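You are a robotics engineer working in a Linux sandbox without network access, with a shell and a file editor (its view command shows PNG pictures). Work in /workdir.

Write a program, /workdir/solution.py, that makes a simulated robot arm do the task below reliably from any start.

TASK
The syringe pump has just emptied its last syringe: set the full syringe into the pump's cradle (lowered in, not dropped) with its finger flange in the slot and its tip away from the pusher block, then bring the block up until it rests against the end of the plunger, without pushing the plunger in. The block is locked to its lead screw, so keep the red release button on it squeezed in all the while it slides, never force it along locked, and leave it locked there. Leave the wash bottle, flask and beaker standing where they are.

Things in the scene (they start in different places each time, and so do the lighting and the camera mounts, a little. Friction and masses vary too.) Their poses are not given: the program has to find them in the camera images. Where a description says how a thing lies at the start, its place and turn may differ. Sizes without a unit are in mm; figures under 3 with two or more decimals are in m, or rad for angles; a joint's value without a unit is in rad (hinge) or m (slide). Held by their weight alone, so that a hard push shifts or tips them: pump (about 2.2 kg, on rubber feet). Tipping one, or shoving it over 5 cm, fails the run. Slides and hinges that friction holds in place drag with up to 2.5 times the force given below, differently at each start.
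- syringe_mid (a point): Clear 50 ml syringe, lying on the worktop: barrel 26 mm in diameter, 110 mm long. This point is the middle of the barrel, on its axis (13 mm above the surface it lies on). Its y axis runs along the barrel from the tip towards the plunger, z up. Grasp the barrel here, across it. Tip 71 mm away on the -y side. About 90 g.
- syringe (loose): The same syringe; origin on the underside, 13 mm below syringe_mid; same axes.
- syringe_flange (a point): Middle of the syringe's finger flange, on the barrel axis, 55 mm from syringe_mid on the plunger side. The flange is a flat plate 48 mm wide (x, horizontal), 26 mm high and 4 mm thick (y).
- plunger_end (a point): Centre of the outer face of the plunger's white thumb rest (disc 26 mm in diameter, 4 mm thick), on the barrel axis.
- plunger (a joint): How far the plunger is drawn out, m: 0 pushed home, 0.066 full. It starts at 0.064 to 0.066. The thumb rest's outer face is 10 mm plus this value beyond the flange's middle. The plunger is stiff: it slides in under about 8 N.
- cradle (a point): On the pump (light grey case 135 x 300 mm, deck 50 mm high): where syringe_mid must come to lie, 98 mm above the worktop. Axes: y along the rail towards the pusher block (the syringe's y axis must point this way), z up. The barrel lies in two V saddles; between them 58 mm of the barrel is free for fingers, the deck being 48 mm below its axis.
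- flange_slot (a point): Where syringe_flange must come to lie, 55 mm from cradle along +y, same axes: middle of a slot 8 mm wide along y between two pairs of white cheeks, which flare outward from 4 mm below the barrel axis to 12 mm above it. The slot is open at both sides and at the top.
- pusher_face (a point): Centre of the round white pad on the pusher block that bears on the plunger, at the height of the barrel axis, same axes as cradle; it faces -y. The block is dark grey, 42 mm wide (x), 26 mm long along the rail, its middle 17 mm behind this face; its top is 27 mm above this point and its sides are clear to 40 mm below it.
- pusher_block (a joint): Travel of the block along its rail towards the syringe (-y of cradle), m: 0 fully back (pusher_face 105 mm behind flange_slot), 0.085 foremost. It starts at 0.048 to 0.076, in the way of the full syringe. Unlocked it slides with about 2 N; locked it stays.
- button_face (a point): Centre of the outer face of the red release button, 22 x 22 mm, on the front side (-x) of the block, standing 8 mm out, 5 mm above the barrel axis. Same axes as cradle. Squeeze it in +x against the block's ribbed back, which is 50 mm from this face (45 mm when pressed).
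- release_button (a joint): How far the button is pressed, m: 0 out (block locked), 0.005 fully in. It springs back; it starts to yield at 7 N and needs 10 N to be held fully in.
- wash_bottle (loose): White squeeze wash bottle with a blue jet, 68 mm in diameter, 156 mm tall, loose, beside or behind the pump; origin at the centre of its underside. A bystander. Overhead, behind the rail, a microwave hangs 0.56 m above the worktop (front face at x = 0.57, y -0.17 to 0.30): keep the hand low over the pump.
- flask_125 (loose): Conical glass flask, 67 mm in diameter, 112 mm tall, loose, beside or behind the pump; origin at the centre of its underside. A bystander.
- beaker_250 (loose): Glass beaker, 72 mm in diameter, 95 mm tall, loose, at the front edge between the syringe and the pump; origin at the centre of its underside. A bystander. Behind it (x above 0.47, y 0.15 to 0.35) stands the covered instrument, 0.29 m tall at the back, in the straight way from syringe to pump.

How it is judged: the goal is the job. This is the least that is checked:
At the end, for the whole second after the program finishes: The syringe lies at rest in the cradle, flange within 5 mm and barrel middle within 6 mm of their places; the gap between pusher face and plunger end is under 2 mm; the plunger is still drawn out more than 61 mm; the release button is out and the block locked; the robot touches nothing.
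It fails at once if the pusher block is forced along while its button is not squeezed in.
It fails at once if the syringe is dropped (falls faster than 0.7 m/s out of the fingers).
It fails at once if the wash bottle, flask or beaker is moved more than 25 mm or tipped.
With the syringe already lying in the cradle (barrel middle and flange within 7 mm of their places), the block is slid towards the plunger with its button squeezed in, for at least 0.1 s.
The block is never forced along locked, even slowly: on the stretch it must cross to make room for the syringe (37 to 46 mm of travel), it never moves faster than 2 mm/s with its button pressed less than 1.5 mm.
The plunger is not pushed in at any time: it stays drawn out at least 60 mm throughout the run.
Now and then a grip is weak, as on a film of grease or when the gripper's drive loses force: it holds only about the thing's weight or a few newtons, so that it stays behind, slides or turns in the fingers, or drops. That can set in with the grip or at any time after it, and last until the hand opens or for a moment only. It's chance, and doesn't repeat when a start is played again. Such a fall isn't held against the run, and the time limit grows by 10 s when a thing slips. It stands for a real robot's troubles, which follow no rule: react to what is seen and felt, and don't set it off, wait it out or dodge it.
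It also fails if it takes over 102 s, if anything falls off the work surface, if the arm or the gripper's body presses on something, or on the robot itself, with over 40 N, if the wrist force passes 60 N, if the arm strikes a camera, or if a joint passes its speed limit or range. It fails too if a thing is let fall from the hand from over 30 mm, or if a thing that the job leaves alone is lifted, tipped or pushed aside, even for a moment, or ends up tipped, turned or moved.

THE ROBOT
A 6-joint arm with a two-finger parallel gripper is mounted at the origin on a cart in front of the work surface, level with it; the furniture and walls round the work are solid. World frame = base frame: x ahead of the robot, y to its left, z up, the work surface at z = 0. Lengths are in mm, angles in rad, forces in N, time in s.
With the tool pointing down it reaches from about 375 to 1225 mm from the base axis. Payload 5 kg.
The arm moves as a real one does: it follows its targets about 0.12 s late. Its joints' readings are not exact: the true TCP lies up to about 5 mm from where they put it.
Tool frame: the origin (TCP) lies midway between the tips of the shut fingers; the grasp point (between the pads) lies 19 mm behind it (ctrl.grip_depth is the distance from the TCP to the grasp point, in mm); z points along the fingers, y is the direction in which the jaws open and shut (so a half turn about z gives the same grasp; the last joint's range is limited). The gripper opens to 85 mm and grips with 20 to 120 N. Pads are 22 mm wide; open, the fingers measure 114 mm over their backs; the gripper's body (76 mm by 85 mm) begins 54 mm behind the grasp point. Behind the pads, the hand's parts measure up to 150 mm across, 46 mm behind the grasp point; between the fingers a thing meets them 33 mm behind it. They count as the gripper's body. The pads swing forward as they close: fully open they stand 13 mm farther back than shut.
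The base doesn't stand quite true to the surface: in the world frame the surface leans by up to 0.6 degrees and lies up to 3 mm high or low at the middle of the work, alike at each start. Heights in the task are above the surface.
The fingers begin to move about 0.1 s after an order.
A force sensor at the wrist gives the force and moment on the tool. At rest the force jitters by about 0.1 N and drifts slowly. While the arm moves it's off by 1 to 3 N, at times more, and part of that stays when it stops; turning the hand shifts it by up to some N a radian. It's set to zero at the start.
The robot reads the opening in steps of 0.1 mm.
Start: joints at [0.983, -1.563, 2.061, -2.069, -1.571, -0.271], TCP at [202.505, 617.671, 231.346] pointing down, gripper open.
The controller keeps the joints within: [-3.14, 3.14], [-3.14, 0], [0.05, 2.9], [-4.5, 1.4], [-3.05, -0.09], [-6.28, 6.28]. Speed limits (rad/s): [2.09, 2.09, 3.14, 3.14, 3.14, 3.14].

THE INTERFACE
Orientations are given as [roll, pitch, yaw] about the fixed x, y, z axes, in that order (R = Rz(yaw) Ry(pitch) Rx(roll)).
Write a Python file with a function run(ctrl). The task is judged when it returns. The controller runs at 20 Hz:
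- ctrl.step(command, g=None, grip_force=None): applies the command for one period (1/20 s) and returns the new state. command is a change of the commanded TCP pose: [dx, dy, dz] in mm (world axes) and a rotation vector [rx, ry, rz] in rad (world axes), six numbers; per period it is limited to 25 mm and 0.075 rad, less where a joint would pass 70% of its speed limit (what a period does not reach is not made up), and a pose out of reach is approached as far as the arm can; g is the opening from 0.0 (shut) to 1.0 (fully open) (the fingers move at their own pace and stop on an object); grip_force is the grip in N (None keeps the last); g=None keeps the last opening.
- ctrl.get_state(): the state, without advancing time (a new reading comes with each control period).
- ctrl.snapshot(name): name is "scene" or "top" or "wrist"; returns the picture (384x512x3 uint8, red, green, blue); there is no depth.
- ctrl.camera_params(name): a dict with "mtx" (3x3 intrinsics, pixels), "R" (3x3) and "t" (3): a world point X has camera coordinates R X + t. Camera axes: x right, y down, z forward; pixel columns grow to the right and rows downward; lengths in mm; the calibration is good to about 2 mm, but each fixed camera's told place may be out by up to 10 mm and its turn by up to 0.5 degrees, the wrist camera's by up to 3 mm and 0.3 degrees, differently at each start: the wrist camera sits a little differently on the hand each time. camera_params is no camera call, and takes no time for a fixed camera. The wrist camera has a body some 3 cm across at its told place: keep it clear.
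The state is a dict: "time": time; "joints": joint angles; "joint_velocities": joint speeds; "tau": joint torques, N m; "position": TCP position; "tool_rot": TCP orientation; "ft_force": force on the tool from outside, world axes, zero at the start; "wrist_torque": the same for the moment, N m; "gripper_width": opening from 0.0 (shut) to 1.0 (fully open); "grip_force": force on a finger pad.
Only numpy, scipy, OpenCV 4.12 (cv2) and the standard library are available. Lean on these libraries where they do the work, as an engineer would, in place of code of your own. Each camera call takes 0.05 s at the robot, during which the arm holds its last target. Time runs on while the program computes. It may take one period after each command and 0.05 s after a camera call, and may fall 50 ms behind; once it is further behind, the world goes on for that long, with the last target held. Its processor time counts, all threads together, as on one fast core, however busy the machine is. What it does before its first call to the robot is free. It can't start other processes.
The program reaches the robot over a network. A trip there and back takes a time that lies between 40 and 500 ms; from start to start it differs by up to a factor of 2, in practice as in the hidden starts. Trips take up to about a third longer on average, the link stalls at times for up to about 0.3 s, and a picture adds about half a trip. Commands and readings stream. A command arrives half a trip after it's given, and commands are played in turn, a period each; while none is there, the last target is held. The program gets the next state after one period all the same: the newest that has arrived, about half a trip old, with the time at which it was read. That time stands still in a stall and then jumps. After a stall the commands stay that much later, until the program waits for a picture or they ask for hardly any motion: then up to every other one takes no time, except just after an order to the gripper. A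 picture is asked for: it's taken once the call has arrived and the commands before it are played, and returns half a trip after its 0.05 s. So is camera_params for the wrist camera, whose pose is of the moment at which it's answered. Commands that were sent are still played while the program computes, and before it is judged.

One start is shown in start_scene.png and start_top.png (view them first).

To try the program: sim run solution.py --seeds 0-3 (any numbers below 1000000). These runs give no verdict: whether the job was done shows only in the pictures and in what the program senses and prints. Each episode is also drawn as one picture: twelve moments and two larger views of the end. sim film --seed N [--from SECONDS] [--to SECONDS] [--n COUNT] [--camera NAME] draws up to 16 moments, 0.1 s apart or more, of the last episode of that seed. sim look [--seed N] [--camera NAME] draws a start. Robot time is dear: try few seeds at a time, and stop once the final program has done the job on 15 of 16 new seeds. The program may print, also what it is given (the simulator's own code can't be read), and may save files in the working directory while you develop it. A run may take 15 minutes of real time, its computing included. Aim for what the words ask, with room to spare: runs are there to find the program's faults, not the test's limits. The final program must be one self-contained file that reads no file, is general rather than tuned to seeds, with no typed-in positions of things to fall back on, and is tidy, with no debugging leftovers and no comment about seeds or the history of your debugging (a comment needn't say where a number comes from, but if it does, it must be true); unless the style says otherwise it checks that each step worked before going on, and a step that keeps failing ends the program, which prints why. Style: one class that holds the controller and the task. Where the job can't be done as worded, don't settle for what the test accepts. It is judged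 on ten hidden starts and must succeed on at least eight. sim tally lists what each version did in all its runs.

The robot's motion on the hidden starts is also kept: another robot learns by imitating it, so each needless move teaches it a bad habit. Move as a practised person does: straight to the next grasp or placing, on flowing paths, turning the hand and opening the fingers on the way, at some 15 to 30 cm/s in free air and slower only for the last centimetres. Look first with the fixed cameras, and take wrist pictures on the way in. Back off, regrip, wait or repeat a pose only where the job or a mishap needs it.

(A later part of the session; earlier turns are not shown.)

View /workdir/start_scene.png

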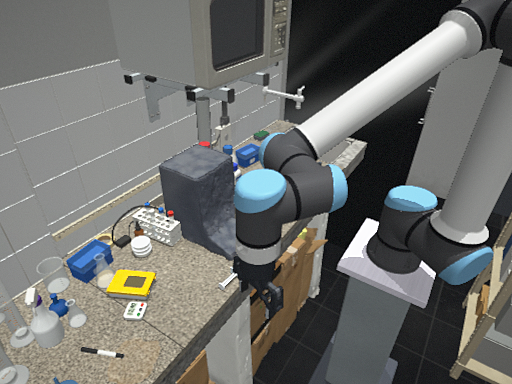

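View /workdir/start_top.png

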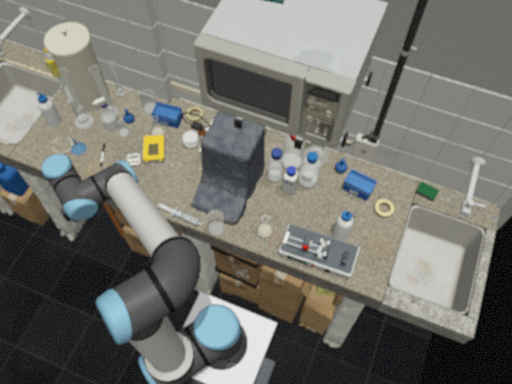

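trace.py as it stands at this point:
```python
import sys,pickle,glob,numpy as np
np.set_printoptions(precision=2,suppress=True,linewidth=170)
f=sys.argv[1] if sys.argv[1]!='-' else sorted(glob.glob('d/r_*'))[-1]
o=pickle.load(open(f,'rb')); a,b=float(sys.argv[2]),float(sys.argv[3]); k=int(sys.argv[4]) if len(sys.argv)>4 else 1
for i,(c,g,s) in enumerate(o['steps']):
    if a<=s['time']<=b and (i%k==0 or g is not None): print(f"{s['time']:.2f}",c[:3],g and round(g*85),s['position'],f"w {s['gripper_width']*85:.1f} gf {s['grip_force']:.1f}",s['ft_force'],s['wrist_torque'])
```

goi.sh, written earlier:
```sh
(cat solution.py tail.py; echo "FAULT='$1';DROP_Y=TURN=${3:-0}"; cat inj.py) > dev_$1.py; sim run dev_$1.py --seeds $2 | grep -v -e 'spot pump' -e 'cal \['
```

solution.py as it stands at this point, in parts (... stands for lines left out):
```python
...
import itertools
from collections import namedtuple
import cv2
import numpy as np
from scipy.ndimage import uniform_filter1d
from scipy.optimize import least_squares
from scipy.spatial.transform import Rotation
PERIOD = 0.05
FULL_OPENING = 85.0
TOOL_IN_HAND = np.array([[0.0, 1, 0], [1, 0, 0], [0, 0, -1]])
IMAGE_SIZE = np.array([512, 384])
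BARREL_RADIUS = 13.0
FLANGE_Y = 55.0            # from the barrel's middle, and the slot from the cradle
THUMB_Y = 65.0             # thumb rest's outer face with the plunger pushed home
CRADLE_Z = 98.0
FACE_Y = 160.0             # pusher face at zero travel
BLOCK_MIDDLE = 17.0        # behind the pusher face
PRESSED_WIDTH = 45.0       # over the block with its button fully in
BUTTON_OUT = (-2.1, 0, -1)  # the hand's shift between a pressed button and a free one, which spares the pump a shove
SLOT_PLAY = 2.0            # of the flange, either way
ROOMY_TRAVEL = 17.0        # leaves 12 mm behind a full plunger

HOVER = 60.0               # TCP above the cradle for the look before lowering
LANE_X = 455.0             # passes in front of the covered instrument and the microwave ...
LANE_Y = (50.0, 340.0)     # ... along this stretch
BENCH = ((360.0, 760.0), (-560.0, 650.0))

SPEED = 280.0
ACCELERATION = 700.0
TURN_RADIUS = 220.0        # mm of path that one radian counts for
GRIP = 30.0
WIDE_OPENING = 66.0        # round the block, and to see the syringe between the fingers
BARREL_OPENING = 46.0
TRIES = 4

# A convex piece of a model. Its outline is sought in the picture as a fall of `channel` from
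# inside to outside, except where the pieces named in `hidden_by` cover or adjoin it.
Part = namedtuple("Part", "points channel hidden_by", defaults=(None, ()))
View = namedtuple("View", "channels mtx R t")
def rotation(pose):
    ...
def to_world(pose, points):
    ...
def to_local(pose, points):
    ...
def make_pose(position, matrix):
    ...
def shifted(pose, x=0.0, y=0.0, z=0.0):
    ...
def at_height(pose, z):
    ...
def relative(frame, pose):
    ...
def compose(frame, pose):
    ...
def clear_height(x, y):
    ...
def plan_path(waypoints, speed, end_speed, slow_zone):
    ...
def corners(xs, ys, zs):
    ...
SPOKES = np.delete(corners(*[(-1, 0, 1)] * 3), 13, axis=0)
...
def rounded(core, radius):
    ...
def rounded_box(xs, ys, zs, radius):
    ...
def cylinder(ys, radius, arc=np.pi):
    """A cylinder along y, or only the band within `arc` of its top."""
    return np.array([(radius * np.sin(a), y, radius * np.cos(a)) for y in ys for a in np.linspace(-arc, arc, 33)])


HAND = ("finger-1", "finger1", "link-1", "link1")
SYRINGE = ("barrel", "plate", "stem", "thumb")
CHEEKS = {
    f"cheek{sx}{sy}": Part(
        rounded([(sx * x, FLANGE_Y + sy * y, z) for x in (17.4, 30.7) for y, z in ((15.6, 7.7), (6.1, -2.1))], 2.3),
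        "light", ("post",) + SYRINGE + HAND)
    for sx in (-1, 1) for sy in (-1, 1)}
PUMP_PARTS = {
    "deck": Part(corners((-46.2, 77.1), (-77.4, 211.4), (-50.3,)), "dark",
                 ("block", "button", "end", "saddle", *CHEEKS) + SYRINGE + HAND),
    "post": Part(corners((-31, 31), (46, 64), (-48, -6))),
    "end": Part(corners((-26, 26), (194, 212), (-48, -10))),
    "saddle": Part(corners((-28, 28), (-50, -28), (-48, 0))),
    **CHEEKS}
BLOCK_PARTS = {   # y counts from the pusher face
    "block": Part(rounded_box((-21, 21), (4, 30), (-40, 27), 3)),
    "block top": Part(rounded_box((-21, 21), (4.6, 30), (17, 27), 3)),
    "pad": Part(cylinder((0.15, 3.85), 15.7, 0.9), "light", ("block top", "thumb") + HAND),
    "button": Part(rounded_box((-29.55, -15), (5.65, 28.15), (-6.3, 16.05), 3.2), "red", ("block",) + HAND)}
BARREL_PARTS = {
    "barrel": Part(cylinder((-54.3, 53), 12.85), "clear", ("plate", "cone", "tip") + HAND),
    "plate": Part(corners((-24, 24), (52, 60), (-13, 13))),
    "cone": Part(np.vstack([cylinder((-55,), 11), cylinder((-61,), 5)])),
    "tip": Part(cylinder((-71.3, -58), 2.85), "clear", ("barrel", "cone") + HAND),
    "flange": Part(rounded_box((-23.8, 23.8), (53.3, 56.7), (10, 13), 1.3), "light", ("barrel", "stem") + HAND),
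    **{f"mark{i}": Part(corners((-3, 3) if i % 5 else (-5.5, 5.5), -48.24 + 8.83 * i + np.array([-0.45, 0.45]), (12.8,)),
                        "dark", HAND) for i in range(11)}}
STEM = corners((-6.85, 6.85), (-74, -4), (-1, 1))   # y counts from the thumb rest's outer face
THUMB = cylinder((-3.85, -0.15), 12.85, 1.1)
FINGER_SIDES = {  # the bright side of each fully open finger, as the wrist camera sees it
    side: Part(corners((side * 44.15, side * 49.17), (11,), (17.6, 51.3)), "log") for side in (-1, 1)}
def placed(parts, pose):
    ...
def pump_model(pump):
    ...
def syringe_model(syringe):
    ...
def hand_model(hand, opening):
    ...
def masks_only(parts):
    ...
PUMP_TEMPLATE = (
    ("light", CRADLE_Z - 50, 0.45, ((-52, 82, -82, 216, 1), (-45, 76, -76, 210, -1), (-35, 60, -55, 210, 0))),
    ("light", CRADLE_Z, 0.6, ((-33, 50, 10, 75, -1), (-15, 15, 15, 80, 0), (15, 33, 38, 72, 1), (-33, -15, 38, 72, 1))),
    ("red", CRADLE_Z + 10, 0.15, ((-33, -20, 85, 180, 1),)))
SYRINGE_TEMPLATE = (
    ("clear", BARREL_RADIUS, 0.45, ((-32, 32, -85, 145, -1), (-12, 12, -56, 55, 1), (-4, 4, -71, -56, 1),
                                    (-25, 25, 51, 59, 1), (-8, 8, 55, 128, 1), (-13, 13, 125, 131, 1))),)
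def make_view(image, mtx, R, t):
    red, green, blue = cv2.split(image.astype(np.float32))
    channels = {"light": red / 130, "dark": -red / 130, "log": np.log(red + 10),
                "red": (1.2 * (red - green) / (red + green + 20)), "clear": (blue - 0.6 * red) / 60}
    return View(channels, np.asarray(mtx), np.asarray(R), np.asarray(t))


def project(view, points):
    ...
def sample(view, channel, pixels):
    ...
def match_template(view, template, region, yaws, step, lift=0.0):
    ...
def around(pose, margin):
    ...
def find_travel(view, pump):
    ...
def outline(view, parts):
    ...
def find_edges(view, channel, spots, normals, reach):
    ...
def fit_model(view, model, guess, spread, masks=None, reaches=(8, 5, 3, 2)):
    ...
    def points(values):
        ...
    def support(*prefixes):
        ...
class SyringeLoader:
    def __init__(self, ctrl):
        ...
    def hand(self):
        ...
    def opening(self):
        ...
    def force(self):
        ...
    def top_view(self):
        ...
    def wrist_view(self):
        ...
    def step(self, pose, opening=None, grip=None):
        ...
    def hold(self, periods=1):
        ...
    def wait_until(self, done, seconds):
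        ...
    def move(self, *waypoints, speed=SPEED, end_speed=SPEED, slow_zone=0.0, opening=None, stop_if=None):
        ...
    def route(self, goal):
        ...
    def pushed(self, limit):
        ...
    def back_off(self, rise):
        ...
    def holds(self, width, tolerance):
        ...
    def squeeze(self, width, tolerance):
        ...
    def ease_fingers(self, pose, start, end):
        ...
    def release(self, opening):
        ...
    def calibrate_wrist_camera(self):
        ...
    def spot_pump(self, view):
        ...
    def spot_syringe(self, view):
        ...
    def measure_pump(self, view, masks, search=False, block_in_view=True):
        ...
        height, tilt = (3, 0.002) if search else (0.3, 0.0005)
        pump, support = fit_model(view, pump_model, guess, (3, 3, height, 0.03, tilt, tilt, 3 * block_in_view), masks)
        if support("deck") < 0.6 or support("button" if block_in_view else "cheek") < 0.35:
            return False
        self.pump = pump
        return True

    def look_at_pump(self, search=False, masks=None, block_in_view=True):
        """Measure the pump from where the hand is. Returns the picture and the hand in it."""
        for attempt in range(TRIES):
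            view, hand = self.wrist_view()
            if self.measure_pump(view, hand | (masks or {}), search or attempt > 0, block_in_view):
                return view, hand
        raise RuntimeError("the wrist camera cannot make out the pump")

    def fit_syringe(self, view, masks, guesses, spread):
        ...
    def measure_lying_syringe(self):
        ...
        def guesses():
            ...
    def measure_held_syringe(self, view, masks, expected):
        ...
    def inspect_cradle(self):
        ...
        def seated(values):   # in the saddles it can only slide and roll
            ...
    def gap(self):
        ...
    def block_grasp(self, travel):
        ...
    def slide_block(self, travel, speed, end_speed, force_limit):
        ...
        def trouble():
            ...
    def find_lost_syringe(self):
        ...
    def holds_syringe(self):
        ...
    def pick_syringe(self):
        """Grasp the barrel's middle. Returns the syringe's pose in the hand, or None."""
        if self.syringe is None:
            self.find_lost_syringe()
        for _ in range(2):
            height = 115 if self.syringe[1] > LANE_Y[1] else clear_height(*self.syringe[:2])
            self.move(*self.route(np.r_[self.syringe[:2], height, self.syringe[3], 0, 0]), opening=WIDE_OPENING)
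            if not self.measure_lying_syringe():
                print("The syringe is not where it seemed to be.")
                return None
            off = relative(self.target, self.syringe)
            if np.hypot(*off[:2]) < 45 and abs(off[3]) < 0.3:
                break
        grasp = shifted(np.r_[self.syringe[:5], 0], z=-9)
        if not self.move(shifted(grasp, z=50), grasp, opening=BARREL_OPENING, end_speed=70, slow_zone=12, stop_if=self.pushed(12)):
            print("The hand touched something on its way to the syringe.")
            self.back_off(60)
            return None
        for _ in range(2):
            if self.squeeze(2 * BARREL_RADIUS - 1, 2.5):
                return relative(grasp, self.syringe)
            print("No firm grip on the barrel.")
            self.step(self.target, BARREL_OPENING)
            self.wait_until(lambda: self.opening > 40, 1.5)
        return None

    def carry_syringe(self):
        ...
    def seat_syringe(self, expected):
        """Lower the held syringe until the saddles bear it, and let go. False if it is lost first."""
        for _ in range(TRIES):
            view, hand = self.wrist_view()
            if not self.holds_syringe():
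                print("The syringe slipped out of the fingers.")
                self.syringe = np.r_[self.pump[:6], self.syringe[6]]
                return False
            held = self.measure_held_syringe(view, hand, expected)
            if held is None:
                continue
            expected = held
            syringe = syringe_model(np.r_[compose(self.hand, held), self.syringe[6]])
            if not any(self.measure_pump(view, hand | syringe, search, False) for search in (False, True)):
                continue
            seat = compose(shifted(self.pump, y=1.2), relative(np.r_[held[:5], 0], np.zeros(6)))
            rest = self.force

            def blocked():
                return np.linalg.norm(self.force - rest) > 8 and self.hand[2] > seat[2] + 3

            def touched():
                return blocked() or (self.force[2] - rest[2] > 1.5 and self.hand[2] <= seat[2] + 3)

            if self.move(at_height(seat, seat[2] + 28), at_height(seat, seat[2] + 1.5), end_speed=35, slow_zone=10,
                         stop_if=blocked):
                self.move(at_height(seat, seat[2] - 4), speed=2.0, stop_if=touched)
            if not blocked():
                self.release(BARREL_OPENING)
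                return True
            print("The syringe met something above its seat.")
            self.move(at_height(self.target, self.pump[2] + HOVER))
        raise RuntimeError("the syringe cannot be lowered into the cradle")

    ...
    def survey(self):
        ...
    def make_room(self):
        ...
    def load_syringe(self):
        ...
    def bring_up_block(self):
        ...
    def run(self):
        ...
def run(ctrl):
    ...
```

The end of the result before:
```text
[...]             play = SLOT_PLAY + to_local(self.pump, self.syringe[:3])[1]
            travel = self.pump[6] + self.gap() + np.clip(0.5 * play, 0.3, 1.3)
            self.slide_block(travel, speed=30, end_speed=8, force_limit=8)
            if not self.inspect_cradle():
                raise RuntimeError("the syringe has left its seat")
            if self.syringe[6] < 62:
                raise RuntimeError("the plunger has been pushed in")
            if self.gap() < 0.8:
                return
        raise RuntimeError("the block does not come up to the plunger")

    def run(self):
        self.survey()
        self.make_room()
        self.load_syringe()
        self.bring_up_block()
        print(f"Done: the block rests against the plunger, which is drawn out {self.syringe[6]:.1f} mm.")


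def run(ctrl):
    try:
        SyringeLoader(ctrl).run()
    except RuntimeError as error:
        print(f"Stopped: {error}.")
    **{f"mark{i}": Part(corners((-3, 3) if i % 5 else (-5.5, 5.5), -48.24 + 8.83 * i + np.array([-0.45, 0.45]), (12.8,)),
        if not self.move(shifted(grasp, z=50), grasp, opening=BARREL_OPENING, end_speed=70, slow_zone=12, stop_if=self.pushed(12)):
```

```bash
cd /workdir; python3 - <<'E'
s=open('solution.py').read()
def R(a,b):
    global s
    assert a in s,a
    s=s.replace(a,b)
R("def look_at_pump(self, search=False, masks=None, block_in_view=True):","def look_at_pump(self, search=False, masks=None):")
R("search or attempt > 0, block_in_view)","search or attempt > 0)")
R('''    **{f"mark{i}": Part(corners((-3, 3) if i % 5 else (-5.5, 5.5), -48.24 + 8.83 * i + np.array([-0.45, 0.45]), (12.8,)),
                        "dark", HAND) for i in range(11)}}''','''    **{f"mark{i}": Part(corners((-3, 3) if i % 5 else (-5.5, 5.5), (y - 0.45, y + 0.45), (12.8,)), "dark", HAND)
       for i, y in enumerate(np.linspace(-48.24, 40.06, 11))}}''')
R("end_speed=70, slow_zone=12, stop_if","end_speed=70, slow_zone=12,\n                         stop_if")
R('''BUTTON_OUT = (-2.1, 0, -1)  # the hand's shift between a pressed button and a free one, which spares the pump a shove
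''','')
R('''GRIP = 30.0
''','''BUTTON_OUT = (-2.1, 0, -1)  # the hand follows the button's stroke by this, so as not to shove the pump
FLANGE_AIM = 1.2           # behind the slot's middle: the flange lands about this far ahead of its aim
GRIP = 30.0
''')
R("shifted(self.pump, y=1.2)","shifted(self.pump, y=FLANGE_AIM)")
R('"red": (1.2 * (red - green) / (red + green + 20))','"red": 1.2 * (red - green) / (red + green + 20)')
R('''        """Grasp the barrel's middle. Returns''','''        """Look at the syringe from above it and grasp the barrel's middle. Returns''')
R("Returns the syringe's pose in the hand, or None.","Returns its pose in the hand, or None.")
open('solution.py','w').write(s)
E
awk 'length>120' solution.py; sh goi.sh slack2 23; sh goi.sh drop 24 -130
```

```text
seed 23: stopped at 13.68 s: the force at the wrist passed 60 N (13.68 s, 0.25 s of it while the program computed)
  peaks (forces smoothed over 0.04 s; joint_speed as a share of its limit): {'wrist_N': 82.9, 'joint_speed': 0.36}
seed 23 drawn, picture: /workdir/pics/film_34_23.png
1 run
seed 24: ran (42.39 s, 1.45 s of it while the program computed)
  peaks (forces smoothed over 0.04 s; joint_speed as a share of its limit): {'wrist_N': 33.41, 'joint_speed': 0.33}
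  printed:
    Stopped sliding: the squeeze slackened or the block resists.
    INJECT drop 17.7083
    The syringe slipped out of the fingers.
    No firm grip on the barrel.
    No firm grip on the barrel.
    No firm grip on the barrel.
    No firm grip on the barrel.
    No firm grip on the barrel.
    No firm grip on the barrel.
    Stopped: the syringe does not get into the cradle.
    log d/r_1799224025649.pkl t 41.0333
seed 24 drawn, picture: /workdir/pics/film_35_24.png
1 run
```

View /workdir/pics/film_34_23.png

View /workdir/pics/film_35_24.png

```bash
cd /workdir; ls -t d | head -3; sim film --seed 23 --from 11.5 --to 13.7 --n 8 --camera wrist; python3 trace.py d/r_1799224025649.pkl 5.7 8.0;  python3 trace.py d/r_1799224025649.pkl 21 24 2
```

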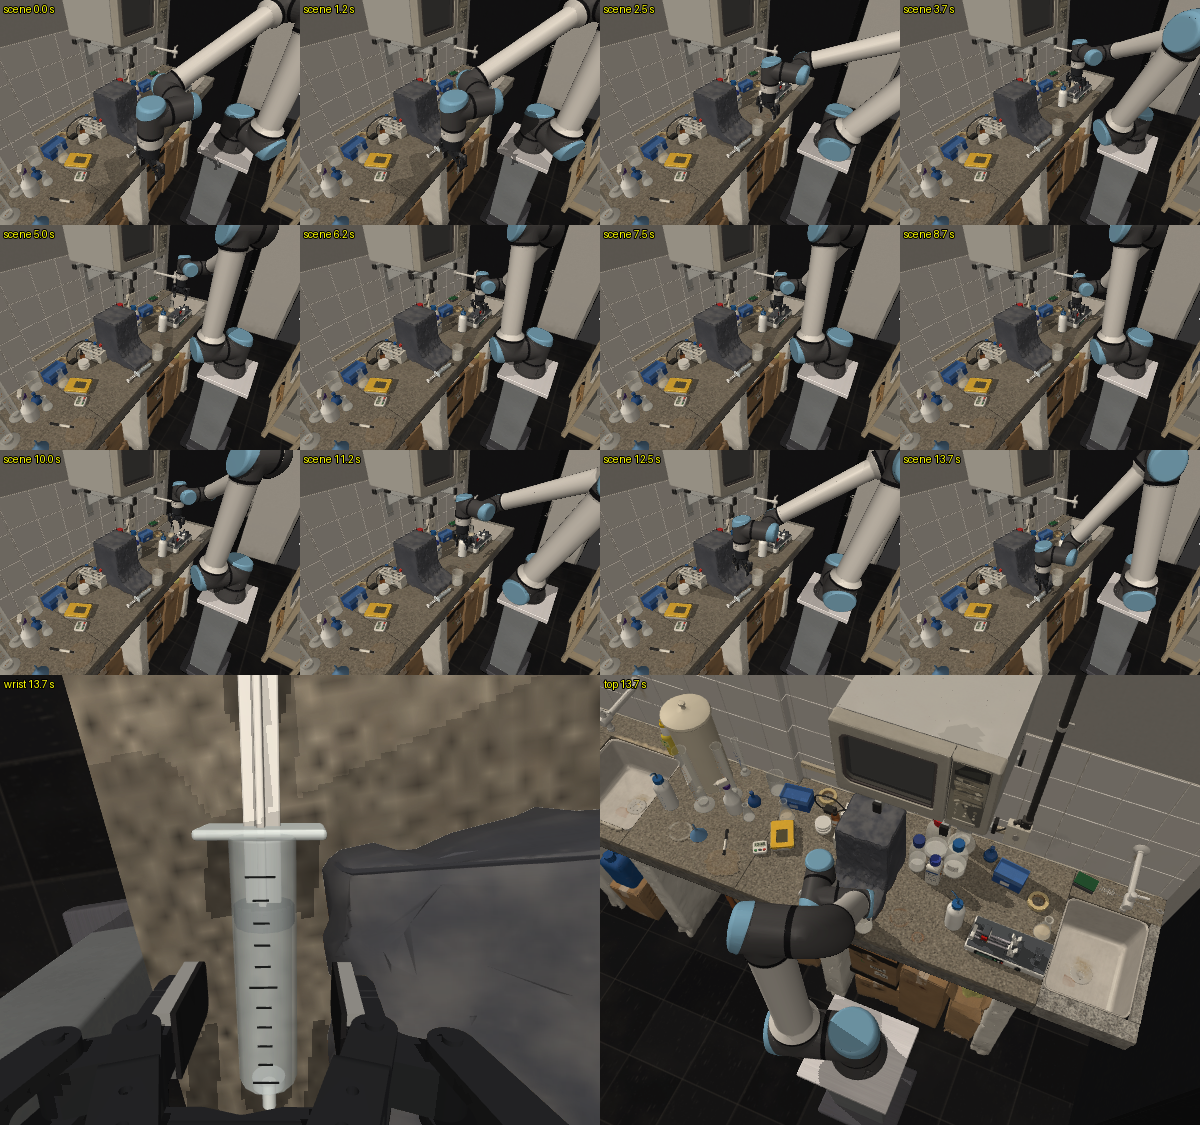

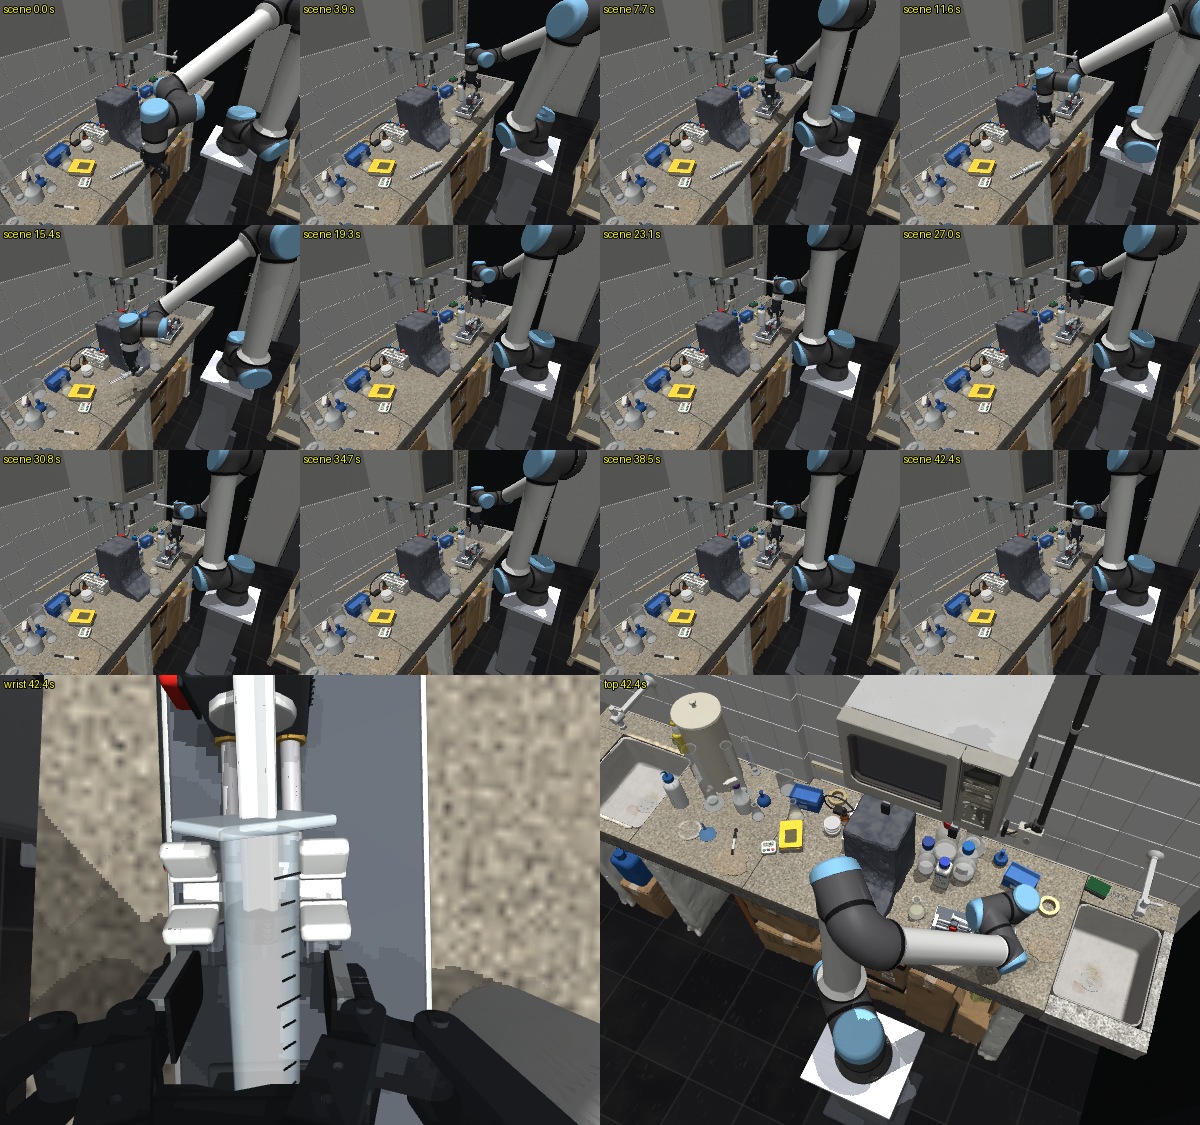

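```text
r_1799224025649.pkl
r_1799223877687.pkl
r_1799223875514.pkl
picture: /workdir/pics/part_2_23.png
5.72 [0.42 0.03 0.2 ] 45 [ 514.73 -134.71   81.56] w 51.3 gf 0.0 [-0.31 -0.34 -0.1 ] [-0.01  0.02  0.  ]
5.77 [0.42 0.03 0.2 ] 44 [ 514.93 -134.7    81.65] w 50.0 gf 3.5 [-7.21 -0.36  6.68] [ 0.    2.01 -0.01]
5.82 [0. 0. 0.] 0.0 [ 515.27 -134.73   81.87] w 48.7 gf 7.5 [0.15 1.76 3.32] [ 0.47  0.2  -0.02]
5.87 [0. 0. 0.] None [ 515.83 -134.71   82.13] w 47.2 gf 10.5 [4.38 2.31 0.04] [ 0.55 -0.88 -0.03]
5.92 [0. 0. 0.] None [ 516.38 -134.68   82.37] w 45.9 gf 12.3 [ 6.08  2.21 -1.81] [ 0.51 -1.39 -0.03]
5.94 [-0.02  0.3   0.  ] None [ 516.59 -134.66   82.46] w 45.6 gf 11.5 [ 3.79  0.6  -3.02] [ 0.16 -0.85 -0.04]
6.02 [0. 0. 0.] None [ 516.93 -134.66   82.65] w 44.3 gf 31.4 [1.16 1.34 2.54] [ 0.42 -0.01  0.03]
6.07 [0. 0. 0.] None [ 516.94 -134.65   82.65] w 44.3 gf 31.2 [0.9  0.79 2.12] [0.3  0.04 0.02]
6.12 [-0.42 -0.03 -0.2 ] 47 [ 516.95 -134.62   82.66] w 44.3 gf 31.1 [ 0.78 -0.51  1.6 ] [-0.03  0.07  0.02]
6.16 [-0.42 -0.03 -0.2 ] 48 [ 516.95 -134.59   82.67] w 44.3 gf 30.9 [ 1.15 -2.31  0.21] [-0.52 -0.01  0.  ]
6.22 [-0.42 -0.03 -0.2 ] 50 [ 516.94 -134.55   82.67] w 44.3 gf 30.8 [ 1.14 -2.33  0.12] [-0.52 -0.04 -0.  ]
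6.28 [-0.42 -0.03 -0.2 ] 51 [ 516.89 -134.56   82.66] w 44.3 gf 31.1 [ 2.6  -2.15  0.34] [-0.47 -0.38 -0.  ]
6.32 [-0.42 -0.03 -0.2 ] 53 [ 516.59 -134.57   82.51] w 46.1 gf 5.6 [-8.45 -3.39  2.03] [-0.82  2.09  0.02]
6.36 [0. 0. 0.] 66 [ 516.11 -134.55   82.29] w 47.7 gf 4.3 [-8.74 -3.31  1.77] [-0.77  2.25  0.04]
6.41 [0. 0. 0.] None [ 515.58 -134.5    82.02] w 49.3 gf 3.8 [-7.39 -3.24  1.13] [-0.79  1.99  0.05]
6.45 [0. 0. 0.] None [ 515.15 -134.48   81.78] w 50.3 gf 2.6 [-6.32 -3.59 -0.17] [-0.77  1.49  0.03]
6.53 [0. 0. 0.] None [ 514.92 -134.44   81.64] w 52.7 gf 0.0 [-0.25 -0.2   0.07] [ 0.  0. -0.]
6.57 [0. 0. 0.] None [ 514.81 -134.45   81.59] w 55.4 gf 0.0 [-0.17 -0.36 -0.02] [-0.01  0.01  0.  ]
6.62 [0. 0. 0.] None [ 514.74 -134.46   81.56] w 62.3 gf 0.0 [-0.07 -0.32  0.08] [-0.01 -0.   -0.01]
6.91 [ 0.03  0.1  -0.09] 66 [ 514.7  -134.47   81.55] w 66.0 gf 0.0 [-0.09 -0.07 -0.11] [-0.01 -0.01 -0.  ]
6.95 [ 0.03  0.1  -0.09] None [ 514.7  -134.47   81.55] w 66.0 gf 0.0 [-0.23 -0.23  0.11] [-0.   -0.01 -0.01]
7.01 [ 0.03  0.1  -0.09] None [ 514.69 -134.47   81.55] w 66.0 gf 0.0 [-0.32 -0.24 -0.16] [-0.01  0.   -0.01]
7.06 [ 0.  0. -0.] None [ 514.72 -134.41   81.52] w 66.0 gf 0.0 [-0.22 -0.06 -0.01] [-0. -0.  0.]
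7.11 [0. 0. 0.] 51 [ 514.74 -134.32   81.46] w 66.0 gf 0.0 [-0.18 -0.12  0.12] [ 0.   -0.01 -0.01]
7.16 [0. 0. 0.] None [ 514.76 -134.26   81.39] w 66.0 gf 0.0 [-0.07 -0.37 -0.22] [-0.01 -0.01 -0.  ]
7.20 [0. 0. 0.] None [ 514.77 -134.21   81.33] w 66.0 gf 0.0 [-0.08 -0.21  0.07] [-0.01 -0.01 -0.01]
7.26 [0.42 0.03 0.2 ] 50 [ 514.78 -134.18   81.29] w 66.0 gf 0.0 [-0.18 -0.09  0.02] [-0.   -0.    0.01]
7.32 [0.42 0.03 0.2 ] 48 [ 514.78 -134.17   81.28] w 62.5 gf 0.0 [ 0.   -0.19 -0.3 ] [-0.02 -0.02 -0.  ]
7.36 [0.42 0.03 0.2 ] 47 [ 514.78 -134.16   81.27] w 56.7 gf 0.0 [-0.09 -0.03 -0.22] [-0.  0. -0.]
7.41 [0.42 0.03 0.2 ] 45 [ 514.83 -134.14   81.29] w 51.3 gf 0.0 [-0.26 -0.36 -0.26] [-0.01  0.01  0.  ]
7.45 [0.42 0.03 0.2 ] 44 [ 514.98 -134.14   81.36] w 50.1 gf 3.2 [-6.19 -0.39  6.01] [-0.06  1.8  -0.  ]
7.51 [0. 0. 0.] 0.0 [ 515.31 -134.15   81.59] w 48.7 gf 6.8 [-1.52  1.11  5.08] [ 0.42  0.58 -0.01]
7.56 [0. 0. 0.] None [ 515.84 -134.13   81.85] w 47.2 gf 9.8 [2.76 1.32 1.71] [ 0.51 -0.52 -0.02]
7.62 [0. 0. 0.] None [ 516.52 -134.09   82.15] w 45.8 gf 12.3 [ 5.4   1.38 -2.54] [ 0.39 -1.28 -0.03]
7.67 [-0.02  0.3   0.  ] None [ 516.95 -134.07   82.34] w 44.5 gf 21.4 [2.96 1.31 1.37] [ 0.4  -0.54  0.01]
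7.69 [-0.08  1.07  0.  ] None [ 516.98 -134.05   82.35] w 44.3 gf 31.7 [1.46 1.78 4.1 ] [ 0.51 -0.06  0.  ]
7.76 [-0.15  1.9   0.  ] None [ 517.01 -134.05   82.38] w 44.3 gf 31.2 [0.73 0.74 2.54] [0.26 0.1  0.01]
7.80 [-0.19  2.43  0.01] None [ 517.01 -134.03   82.38] w 44.3 gf 31.1 [0.62 0.05 2.13] [ 0.03  0.12 -0.01]
7.87 [-0.19  2.49  0.01] None [ 517.  -133.8   82.4] w 44.3 gf 30.8 [ 0.74 -2.72  0.59] [-0.63  0.04 -0.03]
7.91 [-0.19  2.49  0.01] None [ 516.95 -133.2    82.41] w 44.3 gf 30.8 [ 0.91 -3.03  0.67] [-0.64  0.09 -0.01]
7.93 [-0.19  2.49  0.01] None [ 516.91 -132.61   82.41] w 44.3 gf 30.8 [ 0.96 -2.77  1.16] [-0.66  0.12 -0.01]
21.05 [-0.    0.06 -0.21] None [ 527.2  -226.61   99.29] w 46.1 gf 0.0 [ 0.75  0.02 -0.35] [-0.55 -0.01  0.  ]
21.11 [0. 0. 0.] 0.0 [ 527.12 -225.47   95.3 ] w 46.1 gf 0.0 [-0.47 -0.14 -0.06] [-0.55 -0.03  0.  ]
21.12 [0. 0. 0.] None [ 527.11 -225.33   94.83] w 46.1 gf 0.0 [-0.36  0.24 -0.36] [-0.56 -0.02 -0.  ]
21.12 [0. 0. 0.] None [ 527.11 -225.33   94.83] w 46.1 gf 0.0 [-0.36  0.24 -0.36] [-0.56 -0.02 -0.  ]
21.37 [0. 0. 0.] None [ 526.82 -224.35   90.13] w 36.3 gf 25.4 [-14.25  -1.29  28.96] [1.5  4.53 1.23]
21.46 [0. 0. 0.] None [ 526.98 -224.45   90.39] w 35.9 gf 23.4 [-16.43  -0.61  23.53] [1.18 4.92 1.33]
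21.56 [0. 0. 0.] None [ 526.98 -224.46   90.38] w 35.9 gf 23.3 [-16.41  -0.6   23.34] [1.16 4.89 1.32]
21.63 [0. 0. 0.] None [ 526.97 -224.46   90.39] w 35.9 gf 23.5 [-16.55  -0.72  23.2 ] [1.15 4.95 1.33]
21.76 [0. 0. 0.] None [ 526.97 -224.45   90.39] w 35.9 gf 23.5 [-16.51  -0.84  23.41] [1.16 4.94 1.33]
21.85 [0. 0. 0.] None [ 526.97 -224.46   90.39] w 35.9 gf 23.5 [-16.51  -0.77  23.33] [1.14 4.94 1.33]
21.96 [0. 0. 0.] None [ 526.97 -224.47   90.39] w 35.9 gf 23.5 [-16.46  -0.8   23.37] [1.15 4.95 1.32]
22.04 [0. 0. 0.] None [ 526.97 -224.46   90.39] w 35.9 gf 23.5 [-16.47  -0.72  23.37] [1.14 4.94 1.32]
22.16 [0. 0. 0.] None [ 526.97 -224.46   90.39] w 35.9 gf 23.5 [-16.53  -0.72  23.45] [1.15 4.94 1.34]
22.25 [0. 0. 0.] None [ 526.97 -224.46   90.39] w 35.9 gf 23.5 [-16.56  -0.73  23.43] [1.15 4.93 1.33]
22.36 [0. 0. 0.] None [ 526.97 -224.46   90.39] w 35.9 gf 23.5 [-16.57  -0.81  23.48] [1.15 4.94 1.32]
22.46 [0. 0. 0.] None [ 526.97 -224.46   90.39] w 35.9 gf 23.5 [-16.58  -0.69  23.46] [1.14 4.94 1.33]
22.56 [0. 0. 0.] None [ 526.97 -224.46   90.39] w 35.9 gf 23.5 [-16.51  -0.71  23.48] [1.15 4.94 1.33]
22.66 [0. 0. 0.] None [ 526.98 -224.47   90.4 ] w 35.9 gf 23.5 [-16.36  -0.58  23.49] [1.15 4.94 1.33]
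22.76 [0. 0. 0.] None [ 526.97 -224.46   90.39] w 35.9 gf 23.5 [-16.53  -0.52  23.36] [1.16 4.94 1.33]
22.83 [0. 0. 0.] None [ 526.97 -224.46   90.39] w 35.9 gf 23.5 [-16.46  -0.62  23.42] [1.14 4.94 1.33]
22.97 [0. 0. 0.] None [ 526.97 -224.46   90.39] w 35.9 gf 23.5 [-16.57  -0.82  23.35] [1.15 4.94 1.33]
23.05 [0. 0. 0.] None [ 526.97 -224.46   90.39] w 35.9 gf 23.5 [-16.64  -0.64  23.43] [1.14 4.94 1.33]
23.11 [0. 0. 0.] 46 [ 526.97 -224.46   90.4 ] w 35.9 gf 23.5 [-16.54  -0.69  23.37] [1.15 4.94 1.33]
23.16 [0. 0. 0.] None [ 526.97 -224.46   90.39] w 35.9 gf 23.5 [-16.53  -0.69  23.41] [1.15 4.94 1.33]
23.26 [0. 0. 0.] None [ 526.97 -224.46   90.39] w 35.9 gf 23.5 [-16.56  -0.61  23.39] [1.15 4.93 1.33]
23.34 [0. 0. 0.] None [ 527.31 -224.46   90.42] w 40.5 gf 1.4 [ 3.07 -0.72  3.28] [-0.5  -0.76 -0.21]
23.40 [0. 0. 0.] 0.0 [ 527.3  -224.2    90.12] w 45.8 gf 0.0 [-0.27 -0.16 -0.29] [-0.55 -0.03 -0.01]
23.45 [0. 0. 0.] None [ 527.21 -224.08   89.96] w 45.9 gf 0.3 [ 0.35 -0.3   0.29] [-0.62 -0.14 -0.03]
23.56 [0. 0. 0.] None [ 527.23 -224.08   89.92] w 46.1 gf 0.4 [ 0.35 -0.54  0.64] [-0.61 -0.14 -0.04]
23.66 [0. 0. 0.] None [ 527.09 -224.22   89.97] w 39.1 gf 12.0 [-13.89  -4.73  21.04] [-0.06  4.29  1.2 ]
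23.76 [0. 0. 0.] None [ 527.02 -224.56   90.39] w 35.7 gf 24.0 [-16.42  -1.86  22.82] [0.7  4.92 1.37]
23.86 [0. 0. 0.] None [ 527.01 -224.56   90.4 ] w 35.7 gf 23.7 [-15.77  -2.08  22.23] [0.66 4.76 1.34]
23.96 [0. 0. 0.] None [ 527.   -224.56   90.4 ] w 35.7 gf 23.7 [-15.82  -2.02  22.13] [0.65 4.75 1.32]
```

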